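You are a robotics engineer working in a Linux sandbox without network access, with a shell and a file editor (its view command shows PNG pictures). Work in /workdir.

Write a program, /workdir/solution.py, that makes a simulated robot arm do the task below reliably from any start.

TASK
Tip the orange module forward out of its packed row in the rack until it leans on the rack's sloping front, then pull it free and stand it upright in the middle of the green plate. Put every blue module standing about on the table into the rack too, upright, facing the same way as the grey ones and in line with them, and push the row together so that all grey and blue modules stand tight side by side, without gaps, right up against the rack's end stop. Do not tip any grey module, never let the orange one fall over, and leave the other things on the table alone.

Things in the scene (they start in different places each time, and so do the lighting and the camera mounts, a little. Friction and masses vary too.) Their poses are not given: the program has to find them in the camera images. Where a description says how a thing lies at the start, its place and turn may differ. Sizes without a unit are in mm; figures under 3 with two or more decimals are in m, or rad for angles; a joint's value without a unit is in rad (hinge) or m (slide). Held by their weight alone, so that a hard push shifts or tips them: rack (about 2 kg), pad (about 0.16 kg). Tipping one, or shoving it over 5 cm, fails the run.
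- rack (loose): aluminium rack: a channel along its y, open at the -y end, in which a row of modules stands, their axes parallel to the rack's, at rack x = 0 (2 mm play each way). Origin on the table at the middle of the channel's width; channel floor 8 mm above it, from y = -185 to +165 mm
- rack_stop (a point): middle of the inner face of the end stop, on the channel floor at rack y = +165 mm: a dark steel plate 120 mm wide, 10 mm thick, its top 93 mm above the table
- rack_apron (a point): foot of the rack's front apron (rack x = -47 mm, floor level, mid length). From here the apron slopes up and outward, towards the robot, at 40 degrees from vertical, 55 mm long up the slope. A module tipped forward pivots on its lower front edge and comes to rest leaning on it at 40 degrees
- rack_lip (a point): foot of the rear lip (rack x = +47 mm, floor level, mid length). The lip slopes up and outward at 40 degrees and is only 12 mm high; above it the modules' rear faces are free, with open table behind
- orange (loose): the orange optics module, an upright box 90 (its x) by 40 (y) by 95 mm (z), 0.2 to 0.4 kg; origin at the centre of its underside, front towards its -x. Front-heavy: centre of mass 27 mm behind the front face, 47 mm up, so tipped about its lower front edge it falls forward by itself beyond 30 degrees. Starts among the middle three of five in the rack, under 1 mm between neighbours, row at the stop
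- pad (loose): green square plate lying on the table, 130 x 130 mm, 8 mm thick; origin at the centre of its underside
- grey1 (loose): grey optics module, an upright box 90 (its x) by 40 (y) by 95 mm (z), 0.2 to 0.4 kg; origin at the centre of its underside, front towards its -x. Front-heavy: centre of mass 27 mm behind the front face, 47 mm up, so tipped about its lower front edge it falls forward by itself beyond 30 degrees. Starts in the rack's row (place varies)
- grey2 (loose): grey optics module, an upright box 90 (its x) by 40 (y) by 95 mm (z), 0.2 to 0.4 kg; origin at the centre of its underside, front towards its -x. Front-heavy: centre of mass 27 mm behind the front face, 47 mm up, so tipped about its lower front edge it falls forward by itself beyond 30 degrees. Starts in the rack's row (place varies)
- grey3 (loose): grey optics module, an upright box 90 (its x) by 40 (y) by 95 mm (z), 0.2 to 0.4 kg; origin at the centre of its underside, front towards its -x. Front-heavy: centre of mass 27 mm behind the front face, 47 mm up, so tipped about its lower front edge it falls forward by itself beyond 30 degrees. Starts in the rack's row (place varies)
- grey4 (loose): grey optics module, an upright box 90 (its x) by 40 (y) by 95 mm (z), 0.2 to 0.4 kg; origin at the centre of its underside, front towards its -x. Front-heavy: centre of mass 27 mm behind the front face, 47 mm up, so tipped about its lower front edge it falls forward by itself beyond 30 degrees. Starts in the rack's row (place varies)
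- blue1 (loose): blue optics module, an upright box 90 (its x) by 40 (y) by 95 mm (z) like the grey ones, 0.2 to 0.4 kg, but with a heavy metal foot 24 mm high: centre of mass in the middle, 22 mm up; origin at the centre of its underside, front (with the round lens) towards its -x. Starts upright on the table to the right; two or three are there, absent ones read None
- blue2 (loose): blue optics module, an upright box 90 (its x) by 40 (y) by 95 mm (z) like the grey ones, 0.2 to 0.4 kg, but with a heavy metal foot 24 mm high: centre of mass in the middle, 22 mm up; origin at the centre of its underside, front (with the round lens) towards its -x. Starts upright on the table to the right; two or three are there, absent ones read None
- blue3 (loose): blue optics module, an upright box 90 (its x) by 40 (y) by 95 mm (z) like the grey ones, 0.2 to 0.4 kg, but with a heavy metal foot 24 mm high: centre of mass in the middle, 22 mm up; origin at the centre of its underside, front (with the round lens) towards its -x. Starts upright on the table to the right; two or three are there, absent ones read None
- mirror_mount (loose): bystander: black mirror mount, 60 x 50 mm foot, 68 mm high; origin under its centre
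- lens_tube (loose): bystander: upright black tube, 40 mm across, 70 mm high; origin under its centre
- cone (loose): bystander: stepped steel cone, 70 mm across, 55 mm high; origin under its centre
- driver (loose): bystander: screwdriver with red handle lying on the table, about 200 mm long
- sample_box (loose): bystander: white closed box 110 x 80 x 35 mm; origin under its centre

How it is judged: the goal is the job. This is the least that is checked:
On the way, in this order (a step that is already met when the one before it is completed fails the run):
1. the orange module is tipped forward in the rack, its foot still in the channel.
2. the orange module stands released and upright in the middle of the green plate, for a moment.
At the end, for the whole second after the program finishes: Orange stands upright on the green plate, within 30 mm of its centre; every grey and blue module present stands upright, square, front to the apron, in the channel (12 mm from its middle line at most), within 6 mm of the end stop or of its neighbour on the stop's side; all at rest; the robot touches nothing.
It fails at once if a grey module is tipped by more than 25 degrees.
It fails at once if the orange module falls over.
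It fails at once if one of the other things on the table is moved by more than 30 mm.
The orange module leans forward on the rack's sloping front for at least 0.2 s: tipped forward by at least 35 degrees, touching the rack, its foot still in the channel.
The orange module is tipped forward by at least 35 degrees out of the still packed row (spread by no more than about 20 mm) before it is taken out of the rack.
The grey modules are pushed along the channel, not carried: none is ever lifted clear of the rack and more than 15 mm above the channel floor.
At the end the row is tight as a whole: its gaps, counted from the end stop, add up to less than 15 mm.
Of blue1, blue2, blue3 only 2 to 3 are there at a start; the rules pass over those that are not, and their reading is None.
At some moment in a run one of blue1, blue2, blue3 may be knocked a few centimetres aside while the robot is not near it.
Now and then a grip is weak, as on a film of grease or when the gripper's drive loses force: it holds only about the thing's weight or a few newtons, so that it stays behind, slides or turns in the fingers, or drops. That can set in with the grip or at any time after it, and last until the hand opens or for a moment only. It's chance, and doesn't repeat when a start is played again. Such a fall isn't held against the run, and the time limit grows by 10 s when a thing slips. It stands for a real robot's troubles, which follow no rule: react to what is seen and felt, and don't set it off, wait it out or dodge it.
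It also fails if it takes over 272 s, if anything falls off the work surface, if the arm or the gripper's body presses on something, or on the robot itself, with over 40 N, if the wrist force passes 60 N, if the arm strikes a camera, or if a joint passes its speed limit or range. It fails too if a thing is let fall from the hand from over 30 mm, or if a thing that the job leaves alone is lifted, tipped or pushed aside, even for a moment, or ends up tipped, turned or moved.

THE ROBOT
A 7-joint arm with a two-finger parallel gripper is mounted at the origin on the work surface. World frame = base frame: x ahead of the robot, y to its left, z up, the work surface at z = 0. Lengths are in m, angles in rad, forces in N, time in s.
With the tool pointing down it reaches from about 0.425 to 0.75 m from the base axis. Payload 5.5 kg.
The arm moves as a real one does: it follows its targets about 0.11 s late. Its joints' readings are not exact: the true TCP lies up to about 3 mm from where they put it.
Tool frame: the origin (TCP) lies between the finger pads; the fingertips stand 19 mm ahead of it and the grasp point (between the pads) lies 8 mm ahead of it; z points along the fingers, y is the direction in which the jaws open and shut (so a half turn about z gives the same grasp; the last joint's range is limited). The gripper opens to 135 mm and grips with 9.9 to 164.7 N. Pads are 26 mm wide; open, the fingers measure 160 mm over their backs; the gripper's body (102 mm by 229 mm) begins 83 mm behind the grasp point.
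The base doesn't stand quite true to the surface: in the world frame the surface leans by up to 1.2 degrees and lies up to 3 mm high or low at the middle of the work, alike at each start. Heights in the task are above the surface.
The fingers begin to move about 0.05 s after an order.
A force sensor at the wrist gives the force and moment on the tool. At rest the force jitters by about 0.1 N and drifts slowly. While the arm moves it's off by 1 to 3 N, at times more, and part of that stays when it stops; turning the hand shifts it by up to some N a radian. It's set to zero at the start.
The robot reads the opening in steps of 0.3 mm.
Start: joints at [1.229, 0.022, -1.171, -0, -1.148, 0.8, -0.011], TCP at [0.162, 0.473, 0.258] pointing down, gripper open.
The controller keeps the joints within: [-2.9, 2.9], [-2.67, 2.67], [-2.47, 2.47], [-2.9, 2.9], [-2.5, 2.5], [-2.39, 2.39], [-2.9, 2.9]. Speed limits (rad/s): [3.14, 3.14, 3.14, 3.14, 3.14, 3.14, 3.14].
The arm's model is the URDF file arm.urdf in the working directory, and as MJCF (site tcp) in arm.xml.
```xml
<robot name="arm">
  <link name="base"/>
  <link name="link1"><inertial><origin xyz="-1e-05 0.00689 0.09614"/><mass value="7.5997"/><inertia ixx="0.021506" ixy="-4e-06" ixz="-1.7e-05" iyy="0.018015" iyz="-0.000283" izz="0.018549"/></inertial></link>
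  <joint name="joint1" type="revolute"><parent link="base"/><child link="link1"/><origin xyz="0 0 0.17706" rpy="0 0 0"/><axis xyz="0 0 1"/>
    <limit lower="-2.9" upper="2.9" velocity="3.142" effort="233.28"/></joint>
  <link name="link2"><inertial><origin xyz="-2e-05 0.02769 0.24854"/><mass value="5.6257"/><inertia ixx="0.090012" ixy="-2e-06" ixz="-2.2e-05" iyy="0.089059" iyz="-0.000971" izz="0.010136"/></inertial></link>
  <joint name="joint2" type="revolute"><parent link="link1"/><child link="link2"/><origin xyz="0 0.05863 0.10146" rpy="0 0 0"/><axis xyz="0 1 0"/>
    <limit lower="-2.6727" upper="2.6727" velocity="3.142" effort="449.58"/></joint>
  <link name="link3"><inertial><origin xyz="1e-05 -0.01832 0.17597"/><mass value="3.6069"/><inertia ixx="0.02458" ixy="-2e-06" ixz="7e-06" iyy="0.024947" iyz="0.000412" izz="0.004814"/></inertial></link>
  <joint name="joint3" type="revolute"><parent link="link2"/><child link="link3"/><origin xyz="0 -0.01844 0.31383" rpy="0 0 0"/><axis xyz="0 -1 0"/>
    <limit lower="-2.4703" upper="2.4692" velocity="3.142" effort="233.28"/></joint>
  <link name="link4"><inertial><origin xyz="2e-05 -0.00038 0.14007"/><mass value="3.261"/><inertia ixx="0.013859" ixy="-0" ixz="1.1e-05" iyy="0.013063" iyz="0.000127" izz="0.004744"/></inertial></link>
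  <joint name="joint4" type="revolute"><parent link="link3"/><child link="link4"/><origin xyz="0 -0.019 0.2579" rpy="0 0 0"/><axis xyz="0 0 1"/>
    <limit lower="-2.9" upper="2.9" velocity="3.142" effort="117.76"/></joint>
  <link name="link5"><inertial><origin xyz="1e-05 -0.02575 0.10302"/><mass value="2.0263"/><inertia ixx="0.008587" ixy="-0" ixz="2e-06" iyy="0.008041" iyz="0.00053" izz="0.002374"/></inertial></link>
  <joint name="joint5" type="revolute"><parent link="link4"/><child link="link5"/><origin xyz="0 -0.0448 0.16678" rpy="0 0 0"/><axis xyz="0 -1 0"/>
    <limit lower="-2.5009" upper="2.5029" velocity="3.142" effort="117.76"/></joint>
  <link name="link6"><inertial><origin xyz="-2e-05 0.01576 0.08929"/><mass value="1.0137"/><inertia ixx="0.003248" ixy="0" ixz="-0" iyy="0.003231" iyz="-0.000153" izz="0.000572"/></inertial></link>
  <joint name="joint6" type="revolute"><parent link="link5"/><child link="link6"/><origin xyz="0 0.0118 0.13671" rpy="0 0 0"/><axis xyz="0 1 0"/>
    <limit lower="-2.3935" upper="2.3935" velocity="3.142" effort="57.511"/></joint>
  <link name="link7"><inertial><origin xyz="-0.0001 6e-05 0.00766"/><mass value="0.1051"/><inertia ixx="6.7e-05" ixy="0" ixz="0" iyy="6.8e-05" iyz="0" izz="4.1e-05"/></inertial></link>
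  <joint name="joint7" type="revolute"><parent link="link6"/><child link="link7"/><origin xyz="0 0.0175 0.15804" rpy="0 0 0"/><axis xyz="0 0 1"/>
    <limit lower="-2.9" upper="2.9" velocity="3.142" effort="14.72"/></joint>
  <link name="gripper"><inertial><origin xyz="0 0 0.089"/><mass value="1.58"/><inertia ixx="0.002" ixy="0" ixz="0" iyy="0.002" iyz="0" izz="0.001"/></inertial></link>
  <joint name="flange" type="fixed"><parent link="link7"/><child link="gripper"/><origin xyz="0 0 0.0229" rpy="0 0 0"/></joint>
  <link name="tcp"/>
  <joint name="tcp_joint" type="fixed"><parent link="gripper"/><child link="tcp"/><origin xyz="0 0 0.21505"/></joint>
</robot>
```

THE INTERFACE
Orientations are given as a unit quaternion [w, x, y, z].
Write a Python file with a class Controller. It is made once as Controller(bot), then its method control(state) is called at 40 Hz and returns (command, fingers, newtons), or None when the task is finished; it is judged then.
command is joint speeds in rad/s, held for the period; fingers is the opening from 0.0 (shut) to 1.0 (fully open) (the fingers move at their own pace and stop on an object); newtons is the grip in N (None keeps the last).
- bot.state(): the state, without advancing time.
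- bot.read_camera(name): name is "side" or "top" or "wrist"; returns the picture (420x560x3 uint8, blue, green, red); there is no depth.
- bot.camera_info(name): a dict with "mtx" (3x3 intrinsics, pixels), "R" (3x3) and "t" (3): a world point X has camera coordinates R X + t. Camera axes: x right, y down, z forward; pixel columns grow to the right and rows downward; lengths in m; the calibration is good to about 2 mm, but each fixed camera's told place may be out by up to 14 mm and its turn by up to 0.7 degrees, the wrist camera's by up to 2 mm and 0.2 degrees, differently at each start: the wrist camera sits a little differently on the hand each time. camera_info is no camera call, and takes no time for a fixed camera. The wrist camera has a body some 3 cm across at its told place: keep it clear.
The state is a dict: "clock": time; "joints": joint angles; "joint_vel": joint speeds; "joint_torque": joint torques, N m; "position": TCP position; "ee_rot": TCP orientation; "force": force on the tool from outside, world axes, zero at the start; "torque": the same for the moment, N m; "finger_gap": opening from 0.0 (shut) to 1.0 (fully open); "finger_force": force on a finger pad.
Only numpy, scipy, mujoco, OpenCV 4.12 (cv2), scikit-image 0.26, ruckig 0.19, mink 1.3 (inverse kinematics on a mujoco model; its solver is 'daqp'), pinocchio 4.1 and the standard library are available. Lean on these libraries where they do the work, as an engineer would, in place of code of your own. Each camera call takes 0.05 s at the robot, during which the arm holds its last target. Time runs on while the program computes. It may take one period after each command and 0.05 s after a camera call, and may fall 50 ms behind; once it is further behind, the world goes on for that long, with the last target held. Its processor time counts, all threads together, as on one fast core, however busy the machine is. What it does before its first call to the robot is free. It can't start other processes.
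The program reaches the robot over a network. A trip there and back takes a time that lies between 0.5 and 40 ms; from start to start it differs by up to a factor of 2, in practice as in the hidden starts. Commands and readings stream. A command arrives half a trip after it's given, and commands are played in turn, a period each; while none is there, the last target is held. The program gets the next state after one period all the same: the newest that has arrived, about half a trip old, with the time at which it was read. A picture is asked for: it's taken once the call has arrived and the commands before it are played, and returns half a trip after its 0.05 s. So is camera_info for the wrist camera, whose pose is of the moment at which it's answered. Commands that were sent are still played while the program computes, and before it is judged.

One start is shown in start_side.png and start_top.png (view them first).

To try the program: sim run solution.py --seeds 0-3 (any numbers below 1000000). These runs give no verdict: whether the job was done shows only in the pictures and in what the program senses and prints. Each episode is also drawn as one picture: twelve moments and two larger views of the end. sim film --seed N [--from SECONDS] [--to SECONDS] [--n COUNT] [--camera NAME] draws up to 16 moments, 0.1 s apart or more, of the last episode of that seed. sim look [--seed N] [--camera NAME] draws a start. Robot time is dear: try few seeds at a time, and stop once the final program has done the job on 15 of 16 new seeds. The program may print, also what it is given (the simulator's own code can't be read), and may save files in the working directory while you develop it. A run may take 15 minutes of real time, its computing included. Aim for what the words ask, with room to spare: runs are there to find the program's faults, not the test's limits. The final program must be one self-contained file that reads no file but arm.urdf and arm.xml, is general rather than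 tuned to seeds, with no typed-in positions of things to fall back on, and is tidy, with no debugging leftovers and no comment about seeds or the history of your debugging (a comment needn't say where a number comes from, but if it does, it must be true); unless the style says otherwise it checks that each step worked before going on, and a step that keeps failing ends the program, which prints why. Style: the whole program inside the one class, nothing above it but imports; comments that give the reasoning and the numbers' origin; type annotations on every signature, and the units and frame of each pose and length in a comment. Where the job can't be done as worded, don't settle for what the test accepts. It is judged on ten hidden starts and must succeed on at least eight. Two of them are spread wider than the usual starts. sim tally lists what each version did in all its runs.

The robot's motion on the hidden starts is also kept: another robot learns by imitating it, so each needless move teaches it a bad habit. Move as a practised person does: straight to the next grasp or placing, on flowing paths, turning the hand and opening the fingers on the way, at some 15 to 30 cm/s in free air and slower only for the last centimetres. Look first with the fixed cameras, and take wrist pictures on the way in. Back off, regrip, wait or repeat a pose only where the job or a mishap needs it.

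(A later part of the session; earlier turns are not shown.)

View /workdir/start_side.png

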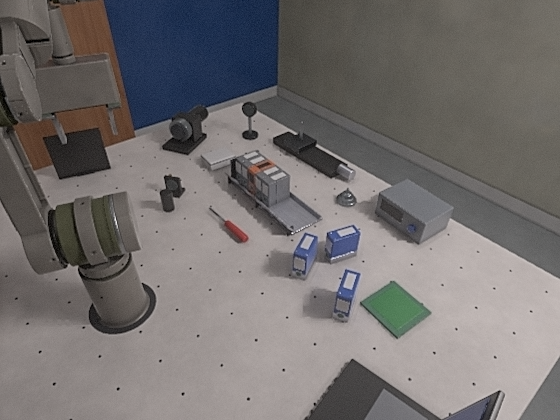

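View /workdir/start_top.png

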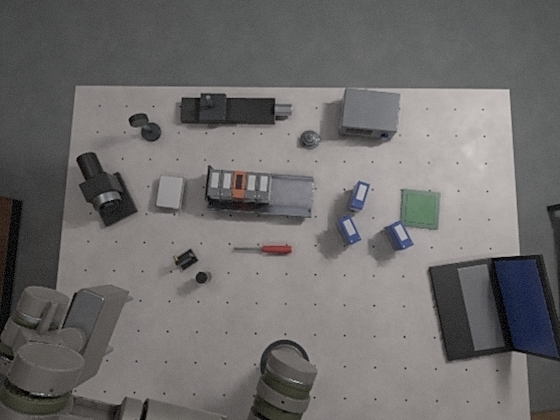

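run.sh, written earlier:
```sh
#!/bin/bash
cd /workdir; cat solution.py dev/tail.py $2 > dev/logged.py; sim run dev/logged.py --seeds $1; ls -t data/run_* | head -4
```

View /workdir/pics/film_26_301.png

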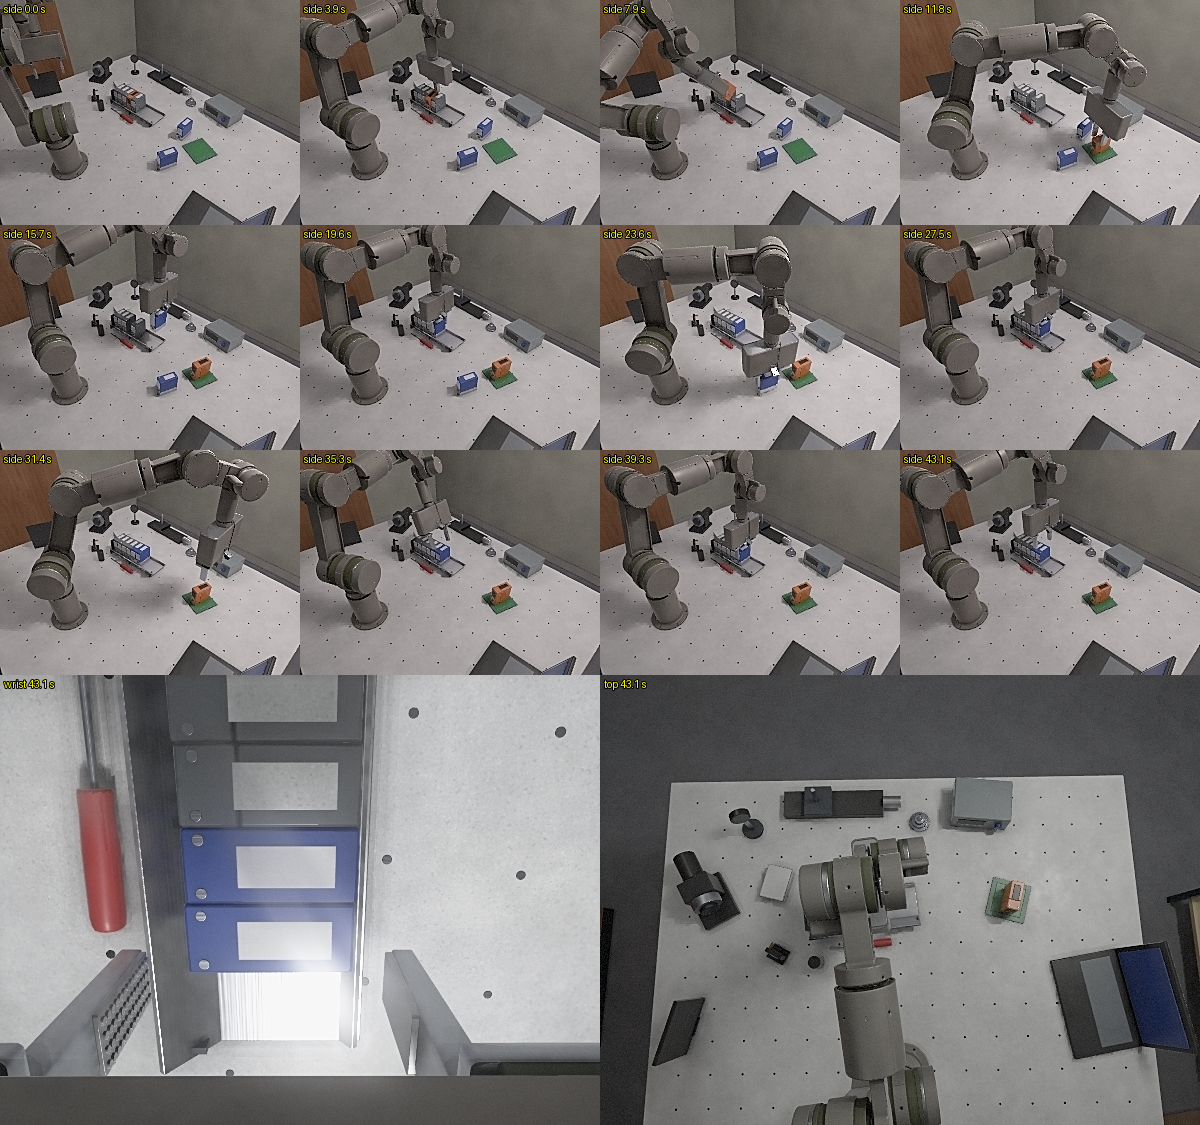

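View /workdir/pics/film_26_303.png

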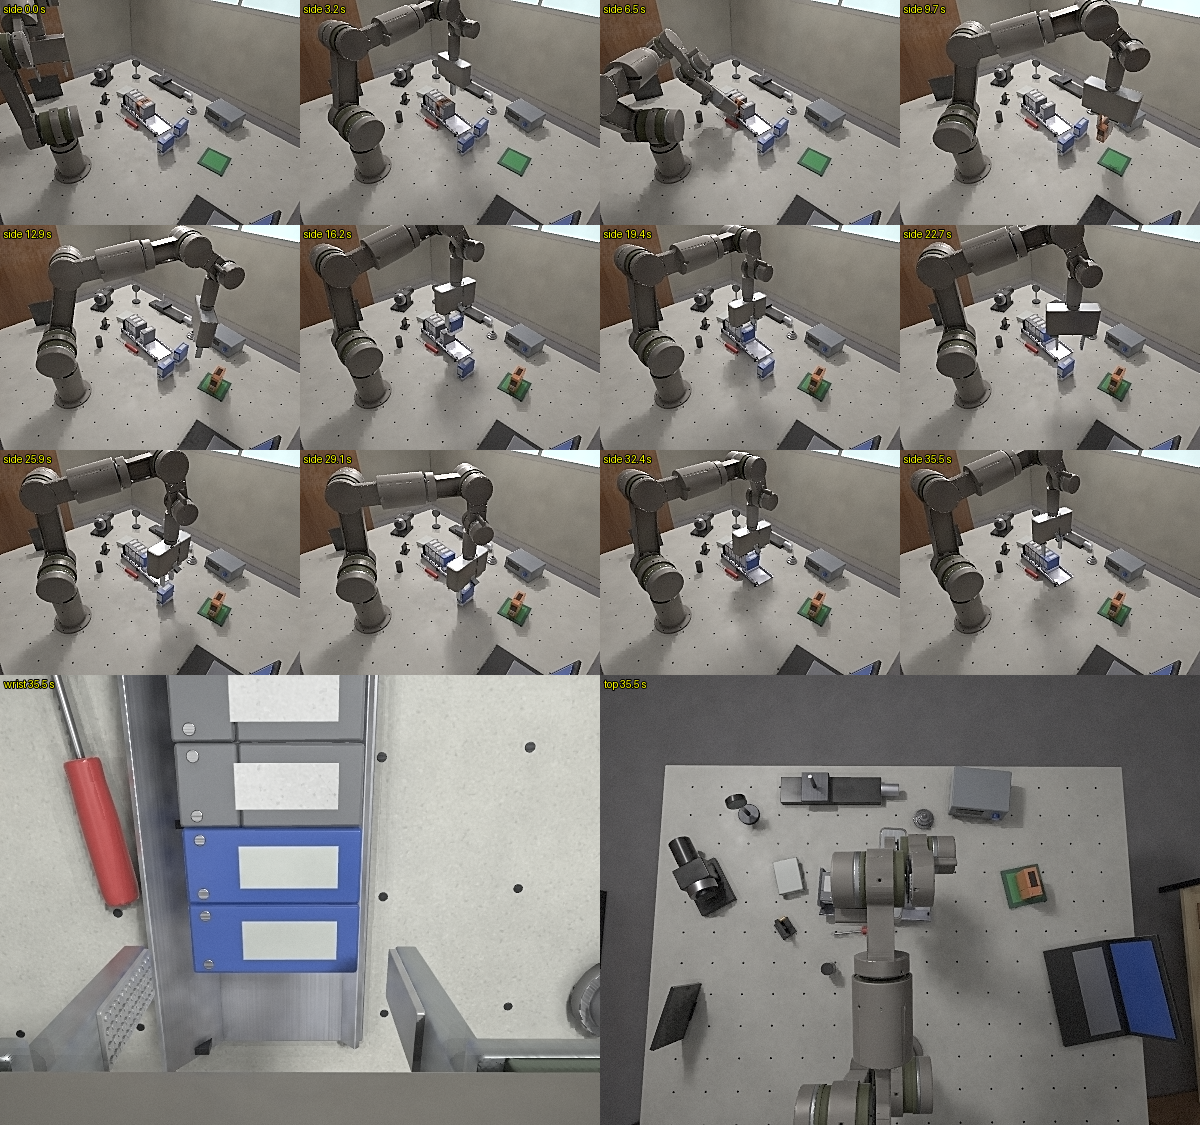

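```bash
cd /workdir && cat dev/logged.py dev/run.sh dev/show.py; dev/run.sh 301 | tail -15; python dev/show.py -1 26 45 | tail -30
```

```text
from __future__ import annotations

import itertools
from collections import Counter, deque
from typing import Any, Callable, Generator, Iterator, NamedTuple

import cv2
import mink
import mujoco
import numpy as np
import ruckig
from scipy.optimize import linear_sum_assignment
from scipy.spatial.transform import Rotation


class Controller:
    """Takes the orange module out of the rack and closes the row with the blue ones.

    Shut fingers tip the orange module from behind; it is then taken by its sides,
    which the tipping has freed. A blue module is taken by its front and rear, so no
    finger comes between it and the row, and the one grasp both places it and pushes
    the row up to the stop.

    Units are m, rad, s and N. Unless a comment names another frame, everything is in
    the table frame: the world frame moved so that z = 0 is the work surface. The row
    frame is that of the module at the end stop: -x to the apron, +y to the stop.
    A "pose" is a 4x4 matrix. A "hand" is (x, y, z, yaw, tilt) of the TCP: at yaw 0 the
    jaws open along y and the camera is on the -x side; tilt turns the hand about the
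    jaw axis, from pointing down, and leans it to the camera's side when positive.
    The job is a generator that yields once per control period.
    """

    class Mishap(Exception):
        """A step did not work; the job backs off and takes it up again."""

    class View(NamedTuple):
        """A picture, ready to measure in."""
        # Grey levels. Under a colour's name: how much of it there is. Under "white" and
        # "black": brightness, signed so that a label of that shade is low.
        contrast: dict[str, np.ndarray]
        usable: np.ndarray               # 1 where the gripper does not hide the scene
        mtx: np.ndarray                  # intrinsics, pixels
        camera: np.ndarray               # pose of the camera
        tool: np.ndarray                 # pose of the TCP when the picture was taken

    class Move(NamedTuple):
        """One stroke of the hand. Strokes that overlap in time add up to a curve."""
        start: float                          # s of commanded time
        progress: ruckig.Trajectory           # runs from 0 to 1
        path: Callable[[float], np.ndarray]   # progress -> hand, less the hand at the end

    class Grasp(NamedTuple):
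        """How to take a module, and where it goes."""
        name: str
        hand: np.ndarray
        width: float              # m between the pads when they hold it
        spot: np.ndarray | None   # pose to stand it at; None for the end of the row

    PERIOD = 0.025  # s

    # The surface in the world frame, the same at every start: its height (m) under
    # the base axis and its slopes along x and y. Measured by touching it at four
    # places; the table's hole pattern in the wrist camera gave the same slopes.
    SURFACE = (0.0009, -0.0043, 0.0111)

    # From the task sheet, m. Module sizes are in the module's frame.
    SIZE = np.array([0.090, 0.040, 0.095])
    FOOT = 0.024       # height of a blue module's bare metal foot
    BALANCE = -0.018   # x of the orange module's centre of mass
    FLOOR = 0.008      # height of the channel floor, and of the plate
    PLATE = 0.130      # side of the plate
    OPENING = 0.135    # of the gripper
    TIP = 0.019        # fingertips ahead of the TCP
    PAD = 0.008        # grasp point ahead of the TCP
    REACH = 0.75       # of the arm, from the base axis
    LEAN = np.radians(40)  # rad, the apron's slope

    AHEAD = np.array([0.5, 0.0, 0.0])  # m; fixed cameras are searched for REACH all round it
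    DOWN = np.array([0.0, 0.0, -1.0])

    # Labels in the module's frame, as centre and two half sides (m), measured in
    # rectified wrist pictures. The top label is off centre, which tells front from rear.
    TOP_LABEL = np.array([[0.008, 0, 0.095], [0.025, 0, 0], [0, 0.011, 0]])
    FRONT_LABEL = np.array([[-0.0453, 0, 0.062], [0, 0, 0.020], [0, 0.015, 0]])

    FAST = 0.28    # m/s in free air
    SLIDE = 0.06   # m/s along the channel
    GRIP = 22.0    # N: ample for 0.4 kg, yet a jammed module should slip before the wrist's 60 N
    CARRY = 0.128  # m, underside of a carried module: 25 mm above the tallest thing passed
    HOVER = 0.19   # m, TCP height from which a standing module is seen clear of the fingers
    SPARE = 0.008  # m between each open finger and the module
    CELL = 0.002   # m per pixel of a plan view
    TINTED = 20    # grey levels of colour: measured about 10 on grey, 30 on the palest blue
    TRIES = 8      # attempts on one module before the program gives up

    def __init__(self, bot: Any) -> None:
        self.bot = bot
        model = mujoco.MjModel.from_xml_path("arm.xml")
        self.arm = mink.Configuration(model)
        self.limits = [mink.ConfigurationLimit(model, min_distance_from_limits=0.04)]
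        self.tcp_task = mink.FrameTask("tcp", "site", position_cost=1.0, orientation_cost=0.5)
        # The spare freedom keeps the elbow from folding up when the hand leans inwards.
        self.posture_task = mink.PostureTask(model, np.array([0, 1, 3, 3, 1, 1, 0]) * 2e-3)
        height, slope_x, slope_y = self.SURFACE
        self.to_world = self._pose([0, 0, height], [slope_y, -slope_x, 0])
        self.to_table = np.linalg.inv(self.to_world)
        self.outlines = {key: self._outline(key) for key in ("orange", "blue", "white", "black")}

        self.state = bot.state()
        self.arm.update(self.state["joints"])
        self.posture_task.set_target(self.state["joints"])
        self.joints = np.array(self.state["joints"])  # the arm's target, rad
        # Read while the arm is at rest, so that later pictures need no second call.
        wrist = bot.camera_info("wrist")
        self.wrist_mtx = np.array(wrist["mtx"])
        self.mount = np.linalg.inv(self._tool(self.state)) @ self._camera(wrist)  # tool frame
        self.top_shift = np.zeros(3)  # m, corrects the top camera's told place

        self.time = 0.0                                  # s of commands given so far
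        self.pace = 1.0                                  # how fast that time runs
        self.goal = self._hand(self._tool(self.state))   # hand once all strokes have ended
        self.moves: list[Controller.Move] = []
        self.give = np.zeros((3, 0))   # columns: unit vectors along which the hand yields
        self.idle = np.zeros(3)        # N, the force reading when it began to yield
        self.forces: deque[np.ndarray] = deque(maxlen=20)  # N, the last half second
        self.opening = self.OPENING    # m, as ordered

        self.modules: dict[str, np.ndarray] = {}   # poses of "orange", "blue1", ...
        self.homes: list[np.ndarray] = []          # where blue ones stood: free of bystanders
        self.plate = np.eye(4)                     # pose of the middle of its top
        self.row: np.ndarray | None = None         # pose of the module at the end stop
        self.end = 0.0                             # m, row frame: y of the row's last module
        self.lost: set[str] = set()                # modules that have to be searched for
        self.done: list[str] = []                  # modules in place, in order
        self.held: Controller.Grasp | None = None
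        self.in_hand = np.eye(4)                   # pose of the held module, tool frame
        self.job = self._job()

    def control(self, state: dict[str, Any]) -> tuple[np.ndarray, float, float] | None:
        """Advances the job by one period and turns the commanded hand into joint speeds."""
        self.state = state
        self.forces.append(np.array(state["force"]))
        try:
            next(self.job)
        except StopIteration:
            return None
        # Yielding 0.01 mm per N and period relieves 15 N/mm in 0.2 s, which is slower than
        # the loop's delay and so stable. The first 1.5 N may be the sensor's error.
        force = (self.forces[-1] - self.idle) @ self.give
        self.goal[:3] += self.give @ (force - np.clip(force, -1.5, 1.5)) * 1e-5
        self.time += self.PERIOD * self.pace
        self.moves = [m for m in self.moves if self.time < m.start + m.progress.duration]
        target = self.to_world @ self._tool_at(self._commanded())
        self.tcp_task.set_target(mink.SE3.from_matrix(target))
        for _ in range(2):
            step = mink.solve_ik(self.arm, [self.tcp_task, self.posture_task], 1.0, "daqp",
                                 damping=1e-4, limits=self.limits)
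            self.arm.integrate_inplace(step, 1.0)
        speeds = (self.arm.q - self.joints) / self.PERIOD
        # Where a joint would pass 2.2 rad/s (its limit is 3.14) the strokes' clock slows
        # down, which keeps the hand on its path.
        load = max(np.abs(speeds).max() / 2.2, 0.9)
        self.pace = float(np.clip(self.pace / load, 0.2, 1.0))
        speeds /= max(load / 1.15, 1.0)
        self.joints += speeds * self.PERIOD
        return speeds, self.opening / self.OPENING, self.GRIP

    # ------------------------------------------------------------------ the job

    def _job(self) -> Iterator[None]:
        """Works on one unfinished module after another, from whatever state it is in."""
        try:
            self._survey()
        except self.Mishap as mishap:
            print(f"Stopped: {mishap}.")
            return
        tries: Counter[str] = Counter()
        name, reviewed = "orange", False
        while name is not None:
            tries[name] += 1
            try:
                if self.held is None:
                    yield from self._fetch(name)
                if self.held is not None:
                    yield from self._seat(name) if self.held.spot is None else self._stand(name)
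            except self.Mishap as mishap:
                print(f"{self.state['clock']:.1f} s, {name}: {mishap}")
                yield from self._back_off()
            if name not in self.done and tries[name] >= self.TRIES:
                yield from self._rest()
                print(f"Stopped: {name} is not in place after {self.TRIES} attempts.")
                return
            if name in self.done:
                if len(self.done) == len(self.modules):
                    yield from self._rest()
                    if not reviewed:
                        self._review()
                    reviewed = True
                name = self._choose()
        print("Done: the orange module is on the plate and the row is tight.")

    def _choose(self) -> str | None:
        """The orange module first; then the nearest blue one with room for the fingers."""
        left = [name for name in self.modules if name not in self.done]
        return min(left, default=None, key=lambda name: (
            name != "orange",
            not self._in_channel(self.modules[name]),
            self._row_grasp(name, self.modules[name]) is None,
            np.linalg.norm(self.modules[name][:2, 3] - self.goal[:2])))

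    def _fetch(self, name: str) -> Iterator[None]:
        """Goes to a module and grips it; the orange one is first tipped out of the row."""
        if name in self.lost:
            yield from self._search(name)
        if name == "orange" and self._on_plate(self.modules[name]):
            self.done.append(name)
            return
        if name == "orange" and (self.row is None or self._packed(self.modules[name])):
            yield from self._tip()
        elif self._upright(self.modules[name]):
            yield from self._sight(name)
        grasp = self._plan(name)
        if self._upright(self.modules[name]):
            self.opening = grasp.width + 2 * self.SPARE
            yield from self._swoop(grasp.hand, grace=0.45, lead=0.0)
        else:
            grasp = yield from self._enter_slanted(grasp)
        yield from self._grip(grasp)

    def _tip(self) -> Iterator[None]:
        """Pushes the orange module's rear with shut fingers until it falls on the apron.
        Shut, they are 25 mm thick and so pass between its neighbours."""
        # m: they come down 8 mm behind it, to 23 mm below its top. So high up, a third of
        # its weight tips it.
        gap, height = 0.008, 0.072
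        above = self._finger(self.modules["orange"], gap, height, 0.0)
        above[2] = self.HOVER + 0.03  # from here the camera takes in the whole row
        yield from self._travel(above, 0.0, lead=0.28)
        if self.row is None:
            self._read_row(self._look("wrist"))
        module = self._slot(self._in_row(self.modules["orange"])[1])
        yield from self._swoop(self._finger(module, gap, height, 0.0), grace=0.55, lead=0.25)
        yield from self._go(self._finger(module, 0.0, height, 0.0), 0.04, lead=0.22)
        # The finger follows the rear face round the pivot, creeping up it so that friction
        # helps the tipping. Past 30 degrees the module falls; 37 frees a pinched one too.
        self._start(lambda s: self._finger(module, 0.0, height + 0.008 * s, np.radians(37) * s), 0.08)
        self.modules["orange"] = self._tipped(module, self.LEAN)
        yield from self._until(0.2)
        yield from self._go(self._finger(module, 0.0, self.SIZE[2] + 0.022, self.LEAN), lead=0.3)

    def _finger(self, module: np.ndarray, gap: float, height: float, angle: float) -> np.ndarray:
        """The hand whose fingertips' edge is gap (m) behind a module's rear face, height (m)
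        up it, once the module is tipped by angle. The hand leans half as far, so that
        only this edge touches."""
        hand = np.r_[0, 0, 0, self._yaw(module), angle / 2]
        edge = self._tool_at(hand)[:3, :3] @ [0.013, 0, self.TIP]  # pads are 26 mm wide
        hand[:3] = self._place(self._tipped(module, angle), [self.SIZE[0] / 2 + gap, 0, height]) - edge
        return hand

    def _sight(self, name: str) -> Iterator[None]:
        """Heads for a standing module, and on the way in measures it and its neighbours
        of the same colour: any of them may have been knocked."""
        grasp = self._plan(name)
        above = np.r_[grasp.hand[:2], self.HOVER, grasp.hand[3:]]
        yield from self._travel(above, grasp.width + 2 * self.SPARE, lead=0.3)
        view = self._look("wrist")
        if name in self._read_standing(view, self._colour(name), self.modules[name]):
            self.lost.add(name)
            raise self.Mishap("it is not standing where it was last seen")

    def _enter_slanted(self, grasp: Controller.Grasp) -> Generator[None, None, Controller.Grasp]:
        """Brings the fingers round a leaning or lying module; returns the grasp as made."""
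        name, colour = grasp.name, self._colour(grasp.name)
        standoff = 0.058  # m back along the fingers, where their tips are 2 cm off the module
        before, opening = self._backed(grasp.hand, standoff), grasp.width + 2 * self.SPARE
        if np.linalg.norm(before[:3] - self.goal[:3]) > 0.1 or abs(before[3] - self.goal[3]) > 0.2:
            yield from self._travel(np.r_[before[:2], self.HOVER, before[3:]], opening, lead=0.25)
< truncated lines 278-1148 >
....View, colour: str, pose: np.ndarray, freedom: str,
             reach: int) -> tuple[np.ndarray, float]:
        """Moves a module's pose until its edges lie on the picture's, searching reach
        pixels to each side. Returns the pose and the share of the edge points matched.
        freedom says how it may turn: "shift" not at all, "upright" about z, "held" about
        the jaw axis, "free" in any way."""
        axes = {"shift": np.zeros((3, 0)), "upright": np.eye(3)[:, 2:],
                "held": view.tool[:3, 1:2], "free": np.eye(3)}[freedom]
        place, along, inward, normal, across = self.outlines[colour].transpose(1, 0, 2)
        pose, match = pose.copy(), 0.0
        for span in (reach, reach, max(reach // 2, 3), 3, 3):
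            sight = self._place(np.linalg.inv(pose), view.camera[:3, 3]) - place
            sight /= np.linalg.norm(sight, axis=1, keepdims=True)
            shown = ((normal * sight).sum(1) > 0.12) & ((across * sight).sum(1) <= 0.02)
            points = self._place(pose, place[shown])
            pixels = self._project(view, points)
            # How each pixel moves with its point, pixels per m.
            slopes = np.stack([self._project(view, points + 1e-4 * axis) - pixels
                               for axis in np.eye(3)], axis=2) / 1e-4
            tangents = np.einsum("nij,nj->ni", slopes, along[shown] @ pose[:3, :3].T)
            length = np.linalg.norm(tangents, axis=1)  # an edge seen end-on counts for little
            normals = tangents[:, ::-1] * [1, -1] / length[:, None]
            gradients = np.einsum("ni,nij->nj", normals, slopes)
            side = np.sign((gradients * (inward[shown] @ pose[:3, :3].T)).sum(1))[:, None]
            offsets, strength = self._edges(view, colour, pixels, normals * side, span)
            seen = strength >= 0
            # Grey levels per pixel. Colour is blurred, but less noisy than brightness.
            edge = strength > (2 if colour in ("orange", "blue") else 4)
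            if edge.sum() < 10:
                return pose, 0.0
            match = length[edge & (np.abs(offsets) < 1.5)].sum() / length[seen].sum()
            pivot = points[edge].mean(axis=0)
            gradients, offsets = (gradients * side)[edge], offsets[edge]
            jacobian = np.c_[gradients, np.cross(points[edge] - pivot, gradients) @ axes]
            # Damped, so that what the picture leaves open stays as it was: a step of
            # 2 mm or 0.05 rad weighs like one point that is a pixel out.
            damping = np.diag(np.r_[[1 / 0.002] * 3, [1 / 0.05] * axes.shape[1]] ** 2)
            step = np.zeros(jacobian.shape[1])
            for scale in (span, span / 3, span / 6):  # pixels; wrong edges weigh ever less
                misfit = (offsets - jacobian @ step) / scale
                weighted = jacobian.T * (length / length.max())[edge] / (1 + misfit ** 2)
                step = np.linalg.solve(weighted @ jacobian + damping, weighted @ offsets)
            pose = self._pose(pivot + step[:3], axes @ step[3:]) @ self._pose(-pivot, [0, 0, 0]) @ pose
        return pose, match

    def _edges(self, view: Controller.View, colour: str, pixels: np.ndarray, normals: np.ndarray,
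               span: int) -> tuple[np.ndarray, np.ndarray]:
        """Along each normal, the offset (pixels) and steepness of the best rise in
        contrast within span pixels. The steepness is -1 where the point is hidden."""
        if len(pixels) == 0:
            return np.zeros(0), np.zeros(0)
        steps = np.arange(-span - 2, span + 3)
        grid = np.float32(pixels[:, None] + steps[:, None] * normals[:, None])
        profile = cv2.remap(view.contrast[colour], grid, None, cv2.INTER_LINEAR)
        usable = cv2.remap(view.usable, grid, None, cv2.INTER_NEAREST)
        rise = (profile[:, 2:] - profile[:, :-2]) / 2 * (usable[:, 2:] & usable[:, :-2])
        best = 1 + np.argmax(rise[:, 1:-1] / (1 + (steps[2:-2] / span) ** 2), axis=1)
        left, peak, right = (rise[np.arange(len(rise)), best + k] for k in (-1, 0, 1))
        fine = np.clip((right - left) / np.maximum(2 * (2 * peak - left - right), 1e-3), -1, 1)
        return steps[best + 1] + fine, np.where(usable[:, span + 2], np.maximum(peak, 0), -1)

    # ------------------------------------------------------------------ geometry

    @staticmethod
    def _pose(position: Any, rotation: Any) -> np.ndarray:
        """Pose from a position (m) and a rotation vector (rad)."""
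        pose = np.eye(4)
        pose[:3, :3], pose[:3, 3] = cv2.Rodrigues(np.array(rotation, float))[0], position
        return pose

    @staticmethod
    def _place(pose: np.ndarray, points: Any) -> np.ndarray:
        """Points (m) given in a pose's own frame, in the frame that the pose is in."""
        return np.asarray(points) @ pose[:3, :3].T + pose[:3, 3]

    @staticmethod
    def _lattice(low: Any, high: Any) -> np.ndarray:
        """Points that fill a box between two corners (m), at most 15 mm apart."""
        lines = [np.linspace(a, b, 2 + int((b - a) / 0.015)) for a, b in zip(low, high)]
        return np.stack(np.meshgrid(*lines), axis=-1).reshape(-1, 3)

    @staticmethod
    def _yaw(pose: np.ndarray) -> float:
        """Heading of a pose's x axis, rad."""
        return float(np.arctan2(pose[1, 0], pose[0, 0]))

    @staticmethod
    def _upright(module: np.ndarray) -> bool:
        """Whether a module stands, give or take a picture's error."""
        return bool(module[2, 2] > np.cos(np.radians(6)))

    @staticmethod
    def _apart(one: np.ndarray, other: np.ndarray) -> float:
        """Level distance between two poses, m."""
        return float(np.linalg.norm(one[:2, 3] - other[:2, 3]))

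    @staticmethod
    def _colour(name: str) -> str:
        """Of the module with a name."""
        return name.rstrip("0123456789")

    @staticmethod
    def _shade(colour: str) -> str:
        """Of the labels on a module of a colour."""
        return "black" if colour == "orange" else "white"

    def _corners(self, bottom: float) -> np.ndarray:
        """Corners (m, module frame) of the module above a height, lowest first."""
        x, y, z = self.SIZE
        return np.array(list(itertools.product((-x / 2, x / 2), (-y / 2, y / 2), (bottom, z))))

    def _lowest(self, module: np.ndarray) -> float:
        """Height of a module's lowest corner, m."""
        return float(self._place(module, self._corners(0.0))[:, 2].min())

    def _tipped(self, module: np.ndarray, angle: float) -> np.ndarray:
        """A module's pose after tipping forward about its lower front edge."""
        edge = np.array([-self.SIZE[0] / 2, 0, 0])
        return module @ self._pose(edge, [0, -angle, 0]) @ self._pose(-edge, [0, 0, 0])

    def _project(self, view: Controller.View, points: np.ndarray) -> np.ndarray:
        """Pixels at which points (m) appear."""
        rays = (points - view.camera[:3, 3]) @ view.camera[:3, :3] @ view.mtx.T
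        return rays[..., :2] / rays[..., 2:]

    def _camera(self, info: dict[str, Any]) -> np.ndarray:
        """Pose of a camera from its calibration."""
        to_camera = np.eye(4)
        to_camera[:3, :3], to_camera[:3, 3] = info["R"], info["t"]
        return self.to_table @ np.linalg.inv(to_camera)

    def _tool(self, state: dict[str, Any]) -> np.ndarray:
        """Pose of the TCP in a state."""
        rotation = Rotation.from_quat(np.roll(state["ee_rot"], -1)).as_rotvec()
        return self.to_table @ self._pose(state["position"], rotation)

    def _tool_at(self, hand: np.ndarray) -> np.ndarray:
        """Pose of the TCP for a hand."""
        return self._pose(hand[:3], [0, 0, hand[3]]) @ self._pose([0, 0, 0], [0, np.pi - hand[4], 0])

    @staticmethod
    def _hand(tool: np.ndarray) -> np.ndarray:
        """The hand for a TCP pose, its yaw within half a turn of joint 7's middle."""
        bearing = np.arctan2(tool[1, 3], tool[0, 3])
        yaw = bearing + (np.arctan2(-tool[0, 1], tool[1, 1]) - bearing + np.pi) % (2 * np.pi) - np.pi
        tilt = np.arctan2(tool[:2, 2] @ [np.cos(yaw), np.sin(yaw)], -tool[2, 2])
        return np.r_[tool[:3, 3], yaw, tilt]

    def _backed(self, hand: np.ndarray, distance: float) -> np.ndarray:
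        """A hand drawn back along its fingers by distance (m)."""
        return np.r_[self._place(self._tool_at(hand), [0, 0, -distance]), hand[3:]]

import pickle as _pk, time as _tm, os as _os
_Base=Controller
class Controller(_Base):
    def __init__(s,bot):
        s._f=open(f'/workdir/data/run_{_tm.time_ns()}.pkl','wb'); s._n=0
        class B:
            def state(_): x=bot.state(); s._sts.append(x); return x
            def camera_info(_,n): x=bot.camera_info(n); s._w(('info',n,x)); return x
            def read_camera(_,n): s._im=bot.read_camera(n); return s._im
        s._sts=[]
        super().__init__(B()); s._w(('init',s.state))
    def _w(s,x): _pk.dump(x,s._f); s._f.flush()
    def _look(s,n):
        import sys
        v=super()._look(n)
        s._w(('pic',n,s._im,s._sts[-2],s._sts[-1],sys._getframe(1).f_code.co_name,dict(modules={k:p.copy() for k,p in s.modules.items()},row=None if s.row is None else s.row.copy(),in_hand=s.in_hand.copy(),held=None if s.held is None else s.held.name,plate=s.plate.copy(),end=s.end,top_shift=s.top_shift.copy()))); return v
    def _fit(s,v,c,p,f,r):
        o=super()._fit(v,c,p,f,r); s._w(('fit',c,f,o)); return o
    def control(s,st):
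        t=_tm.process_time(); r=super().control(st); r=s._inject(r)
        g=s.job;names=[]
        while g is not None and getattr(g,'gi_frame',None): names.append(g.gi_code.co_name); g=g.gi_yieldfrom
        s._w(('tick',st,s._commanded(),'/'.join(names[1:]),_tm.process_time()-t,s.opening)); return r
    def _inject(s,r): return r
#!/bin/bash
cd /workdir; cat solution.py dev/tail.py $2 > dev/logged.py; sim run dev/logged.py --seeds $1; ls -t data/run_* | head -4
from off import *
from plot import plot
def load(f):
    out=[];fh=open(f,'rb')
    while True:
        try: out.append(pickle.load(fh))
        except Exception: return out
def mk(L):
    infos={x[1]:x[2] for x in L if x[0]=='info'};st=[x[1] for x in L if x[0]=='init'][0]
    return Controller(Bot(st,infos))
def restore(c,x):
    w=x[6];c.modules={k:v.copy() for k,v in w['modules'].items()};c.row=None if w['row'] is None else w['row'].copy();c.in_hand=w['in_hand'].copy();c.plate=w['plate'].copy();c.end=w['end'];c.top_shift=w['top_shift']
    return view(c,x[1],x[2],x[3],x[4])
def files(): return sorted(glob.glob('/workdir/data/run_*'))
if __name__=='__main__':
    f=files()[int(sys.argv[1])];L=load(f);c=mk(L)
    t0,t1=(float(sys.argv[2]),float(sys.argv[3])) if len(sys.argv)>3 else (0,999)
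    T=[x for x in L if x[0]=='tick' and t0<=x[1]['clock']<=t1];t=np.array([x[1]['clock'] for x in T]);g=lambda k:np.array([x[1][k] for x in T])
    last=None
    for x in T:
        ph=x[3].replace('/_until','').replace('/_tick','')
        if ph!=last or x[4]>.07: print(f"{x[1]['clock']:.2f}",ph,(x[2]*[1e3,1e3,1e3,57.3,57.3]).round(1),x[1]['force'].round(1),f"cpu {x[4]*1e3:.0f}");last=ph
    v=np.r_[0,np.linalg.norm(np.diff(g('position'),axis=0),axis=1)/np.maximum(np.diff(t),1e-3)]
    plot(t,[('F',g('force'),(-20,20)),('P',g('position')),('gap mm, finger N',np.c_[g('finger_gap')*135,g('finger_force')]),('v',v,(0,.4)),('q',g('joints'))],'dev/a.png',H=200)
    ims=[];cur=None
    for x in L:
        if x[0]=='pic': cur=[x,[]];ims.append(cur)
        if x[0]=='fit': cur[1].append(x)
    out=[]
    for x,fits in ims:
        if not t0<=x[4]['clock']<=t1: continue
        v=restore(c,x);best=max([f[3][1] for f in fits],default=0)
        im=overlay(c,v,x[2],[(f[1],f[3][0]) for f in fits if f[3][1]>=min(best,.7)],1)
        cv2.putText(im,f"{x[4]['clock']:.1f} {x[5]} "+' '.join(f'{f[3][1]:.2f}' for f in fits[:8]),(3,410),0,.5,(0,255,255));out.append(im)
    while len(out)%4: out.append(out[0]*0)
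    cv2.imwrite('dev/b.png',np.vstack([np.hstack(out[i:i+4]) for i in range(0,min(len(out),20),4)]))
    blue2 is not seen where it belongs
    32.9 s, blue2: it does not lean or lie as expected
    34.1 s, blue2: it is not seen from the side
    40.5 s, blue2: the hand ran into something
    41.2 s, blue2: the hand ran into something
    41.8 s, blue2: the hand ran into something
    42.4 s, blue2: the hand ran into something
    43.1 s, blue2: the hand ran into something
    Stopped: blue2 is not in place after 8 attempts.
seed 301 drawn, picture: /workdir/pics/film_27_301.png
1 run
data/run_1799220917872862559.pkl
data/run_1799220556625535731.pkl
data/run_1799220556296819931.pkl
data/run_1799220556136086680.pkl
26.02 _seat/_swoop/_go [527.3  58.8 108.2 -83.5  -0.3] [ 0.2  0.8 -2.5] cpu 1
26.29 _seat/_go [527.3  58.8  79.3 -83.5  -0.3] [-0.1  0.9 -4.4] cpu 43
26.71 _seat/_feel [525.4  69.7  80.4 -83.5  -0.3] [-0.2  0.4 -3.5] cpu 0
27.83 _seat/_release/_wait [525.2  71.8  78.7 -83.5  -0.3] [-1.5 -2.2  0.7] cpu 3
27.98 _seat/_withdraw/_go [525.2  71.8  78.7 -83.5  -0.3] [0.8 0.2 0.3] cpu 23
28.45 _rest [525.2  71.8 122.6 -83.5  -0.3] [ 1.7  0.2 -0.1] cpu 2
29.02 _fetch/_search/_travel [525.2  71.8 160.  -83.5  -0.3] [ 0.6 -0.2  0.4] cpu 222
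30.06 _fetch/_enter_slanted/_travel [527.   42.4 240.  -83.5  -0. ] [ 0.5 -0.1  1.1] cpu 476
32.25 _fetch/_enter_slanted/_go [527.   80.9 190.8  88.3 -17. ] [-0.8 -0.8 -0.3] cpu 3
32.92 _back_off/_withdraw/_go [527.   81.5 120.8  91.  -17.2] [ 0.9 -0.3 -1. ] cpu 29
33.43 _fetch/_enter_slanted/_go [526.8  95.4 165.2  91.  -17.2] [-1.7 -1.3 -0.5] cpu 32
34.13 _back_off/_withdraw/_go [528.2  73.2 122.  102.1   7.4] [ 0.6 -1.3  0.1] cpu 362
34.73 _fetch/_search/_travel [529.5  67.1 168.3 102.1   7.5] [-0.4 -0.5 -1.3] cpu 3
35.58 _fetch/_search/_travel [493.6 113.7 240.  102.1   0. ] [-0.8  0.7  0.2] cpu 452
39.11 _fetch/_enter_slanted/_travel [ 388.8 -641.3  240.    71.4    0. ] [-1.  0.  0.] cpu 462
40.31 _fetch/_enter_slanted/_travel/_rest [ 360.2 -677.   219.6    6.    -0. ] [22.8 29.7 14.7] cpu 2
40.46 _fetch/_enter_slanted/_travel [ 360.2 -677.   219.6    6.    -0. ] [-15.5  11.7   4.5] cpu 56
41.01 _fetch/_enter_slanted/_travel/_rest [ 357.9 -676.8  218.    -0.9   -0.2] [18.4 28.7  8.8] cpu 0
41.16 _fetch/_enter_slanted/_travel [ 357.9 -676.8  218.    -0.9   -0.2] [-5.5  6.   0.9] cpu 43
41.63 _fetch/_enter_slanted/_travel/_rest [ 354.8 -677.7  216.7   -8.2   -0.5] [19.7 31.2 12.1] cpu 0
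41.78 _fetch/_enter_slanted/_travel [ 354.8 -677.7  216.7   -8.2   -0.5] [-9.6  9.8  4. ] cpu 45
42.28 _fetch/_enter_slanted/_travel/_rest [ 350.9 -680.1  214.7  -16.8   -0.7] [20.2 32.9 14.8] cpu 0
42.43 _fetch/_enter_slanted/_travel [ 350.9 -680.1  214.7  -16.8   -0.7] [-20.3  18.7   8.7] cpu 52
42.98 _fetch/_enter_slanted/_travel/_rest [ 346.4 -684.6  212.1  -27.4   -0.9] [18.4 28.3 11.7] cpu 1
43.13 _rest [ 346.4 -684.6  212.1  -27.4   -0.9] [-19.   17.6   7.2] cpu 3
43.41  [ 346.4 -684.6  212.1  -27.4   -0.9] [-16.4  15.3   6.4] cpu 0
```

View /workdir/dev/b.png

```bash
cd /workdir && cat dev/off.py dev/ed.py; cat dev/inj*.py | head -80; ls dev
```

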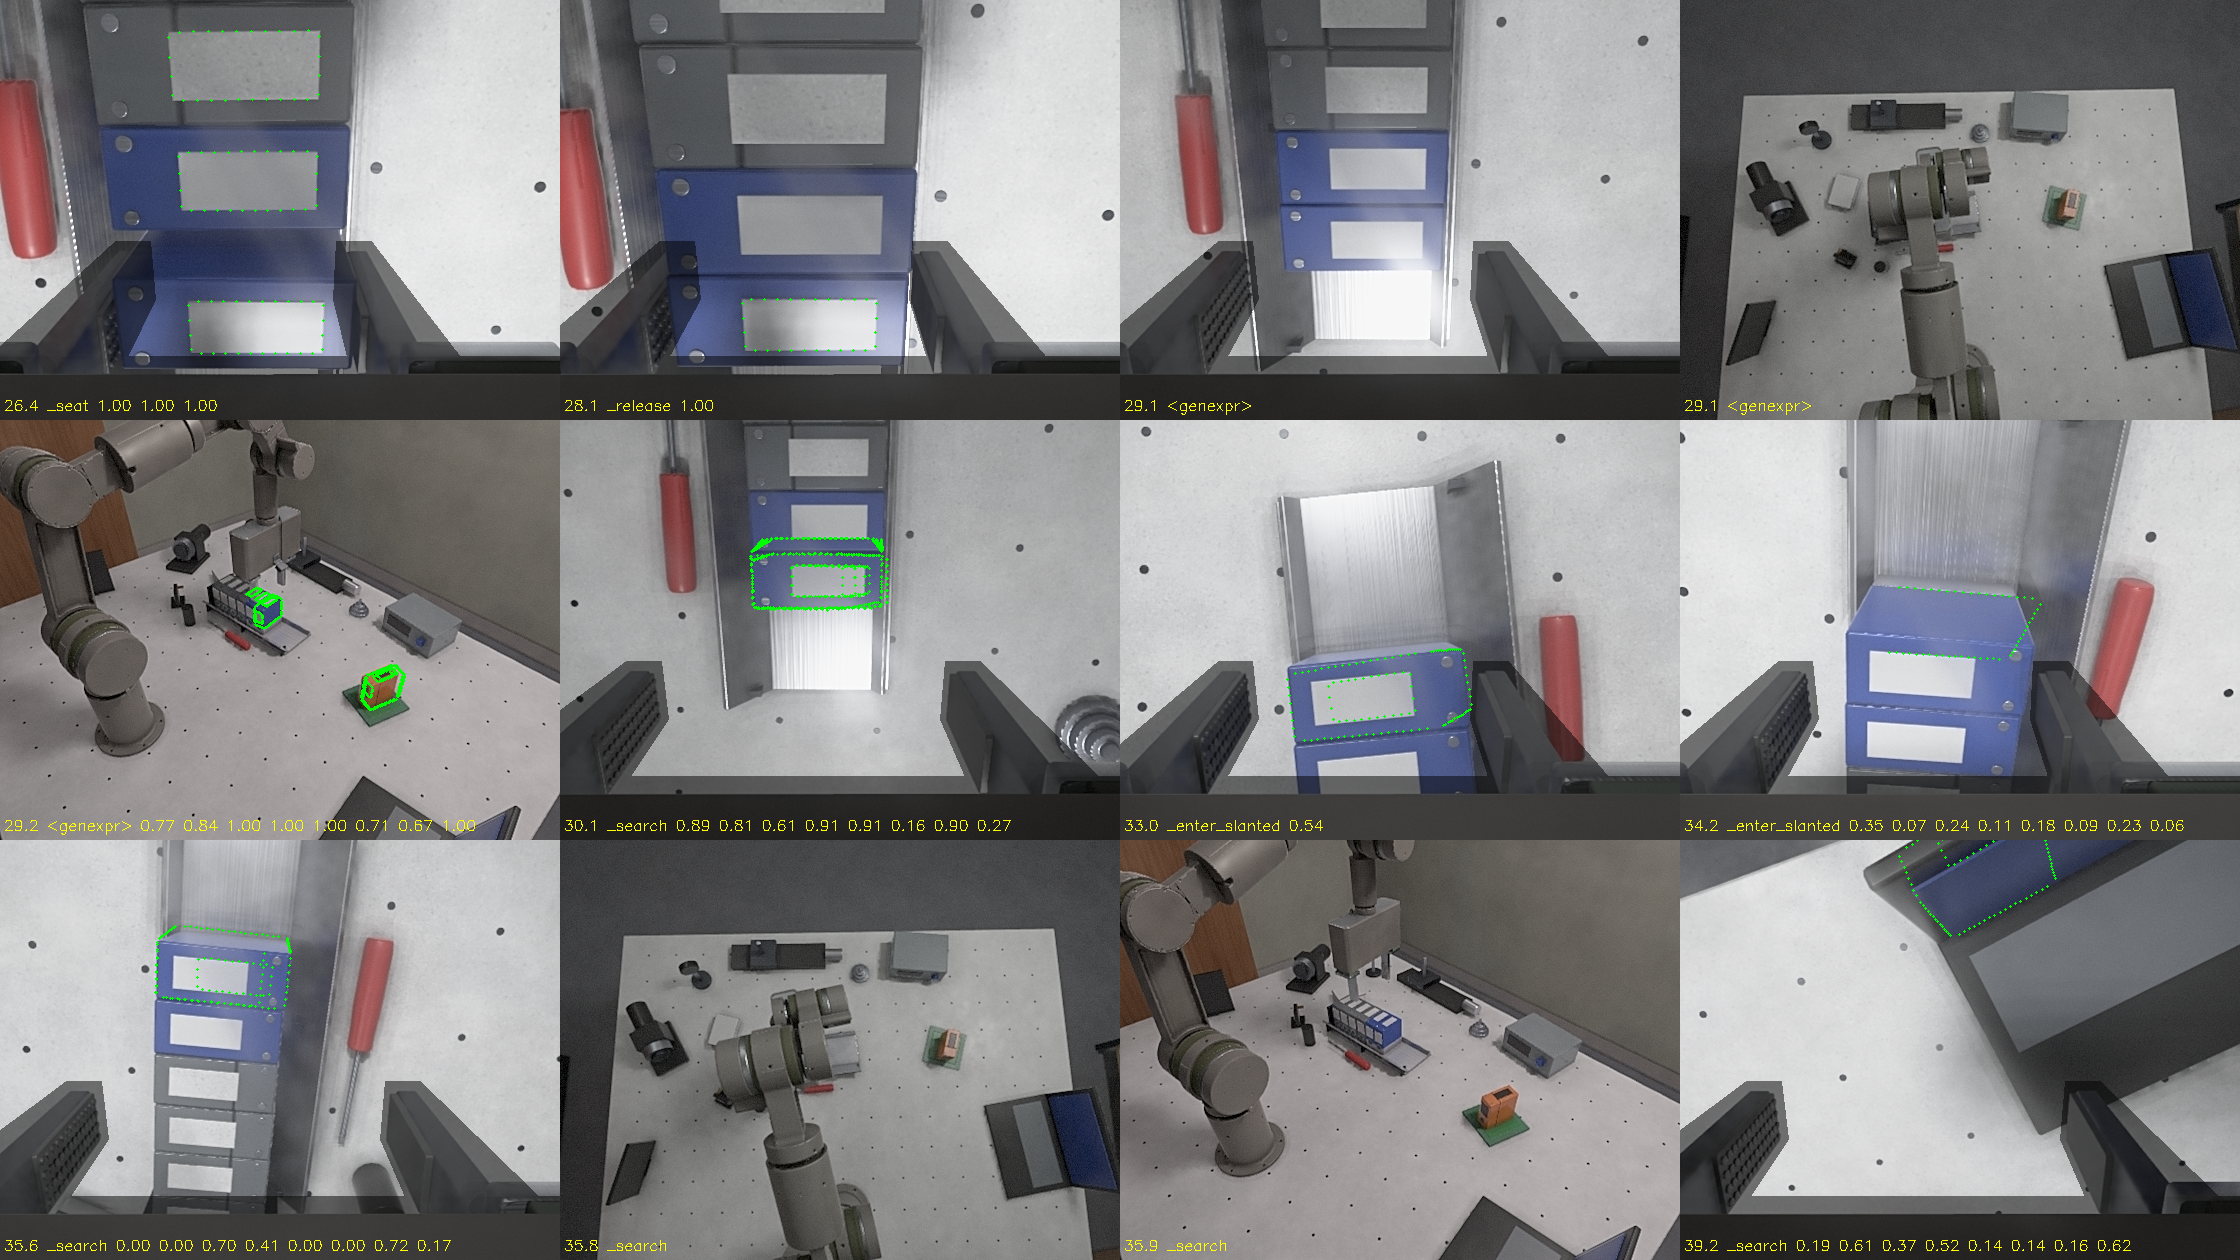

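```text
import sys,pickle,cv2,numpy as np,time,glob
sys.path.insert(0,'/workdir')
from solution import Controller
np.set_printoptions(precision=4,suppress=True,linewidth=160)
class Bot:
    def __init__(s,st,infos): s.st=[st];s.infos=infos
    def state(s): return s.st.pop(0) if len(s.st)>1 else s.st[0]
    def camera_info(s,n): return s.infos[n]
    def read_camera(s,n): return s.im
def view(c,name,im,a,b):
    c.bot.st=[a,b];c.bot.im=im;return c._look(name)
def desc(p): return np.r_[p[:3,3]*1e3,np.degrees(Controller._yaw(p)),np.degrees(np.arccos(min(1,p[2,2])))].round(1)
def overlay(c,v,im,items,S=2):
    im=im.copy();im[v.usable==0]//=2;im=cv2.resize(im,None,fx=S,fy=S,interpolation=cv2.INTER_CUBIC)
    for col,p in items:
        place,al,inw,n,ac=c.outlines[col].transpose(1,0,2);s=c._place(np.linalg.inv(p),v.camera[:3,3])-place;s/=np.linalg.norm(s,axis=1,keepdims=True)
        sh=((n*s).sum(1)>.12)&((ac*s).sum(1)<=.02)
        for u in c._project(v,c._place(p,place[sh])): cv2.circle(im,tuple(np.int32((u+.5)*S-.5+.5)),1,(0,255,0),-1)
    return im
class Ed:
    def __init__(s): s.s=open('/workdir/solution.py').read()
    def R(s,a,b):
        assert s.s.count(a)==1,(s.s.count(a),a); s.s=s.s.replace(a,b)
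    def F(s,name,new):
        import re
        i=s.s.index(f'    def {name}(');m=re.search(r'\n\n    (def |# ---|@)',s.s[i:]);j=i+m.start() if m else len(s.s)-1
        s.s=s.s[:i]+new.strip('\n')+s.s[j:] if new.strip() else s.s[:i]+s.s[j+2:]
    def save(s): open('/workdir/solution.py','w').write(s.s)
    def _inject(s,r):
        if r is None: return r
        d=s.__dict__.setdefault('_d',{})
        if s.held is not None:
            k='orange' if s.held.name=='orange' else 'blue'
            p=s.state['position']
            if k not in d and p[2]>.17 and ((k=='orange' and p[1]<-.02) or (k=='blue' and p[1]>-.16 and len(s.done)==2)): d[k]=s.time; print('INJECT',k,p)
            if k in d and s.time-d[k]<.3: return r[0],s.held.width/.135+.03,r[2]
        return r
    def _inject(s,r):
        if r is None: return r
        d=s.__dict__.setdefault('_d',{})
        if s.held is not None:
            k='orange' if s.held.name=='orange' else 'blue'
            p=s.state['position']
            if k not in d and p[2]>.17 and ((k=='orange' and p[1]<-.02) or (k=='blue' and s._in_row(s._tool(s.state))[1]>-.31 and len(s.done)==2)): d[k]=s.time; print('INJECT',k,p)
            if k in d and s.time-d[k]<.15: return r[0],s.held.width/.135+.02,r[2]
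        return r
    def _inject(s,r):
        if r is None: return r
        d=s.__dict__.setdefault('_d',{})
        if s.held is None: d['hz']=None; return r
        z=s.state['position'][2]
        if d.get('hz') is None: d['hz']=z; d['n']=d.get('n',0)+1; d['t']=None
        n=d['n']; loose=(r[0],(s.held.width+.0012)/.135,r[2])
        if n==1:   # stays behind in the slot
            return loose if z<d['hz']+.035 else r
        if n==2:   # momentary slip while it is being righted
            if d['t'] is None and z>.185: d['t']=s.time; print('INJECT slide orange')
            return loose if d['t'] is not None and s.time-d['t']<.03 else r
        if s.held.name!='orange' and 'push' not in d and z<.09 and abs(s._in_row(s._tool(s.state))[0])<.01 and s._in_row(s._tool(s.state))[1]>-.2: d['push']=n; print('INJECT push')
        if d.get('push')==n: return loose
        if len(s.done)==2 and d.setdefault('b',n)==n:
            if d['t'] is None and z>.17: d['t']=s.time; print('INJECT slide blue')
            return loose if d['t'] is not None and s.time-d['t']<.03 else r
        return r
a.png
an1.py
an2.py
an3.py
b.png
c.png
e1.py
e10.py
e11.py
e12.py
e2.py
e3.py
e4.py
e5.py
e6.py
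e7.py
e8.py
e9.py
ed.py
ik0.py
inj1.py
inj2.py
inj3.py
logged.py
off.py
plot.py
probe0.py
probe1.py
run.sh
show.py
t1.py
t10.py
t11.py
t12.py
t13.py
t14.py
t2.py
t3.py
t4.py
t5.py
t6.py
t7.py
t8.py
t9.py
tail.py
v0.py
```

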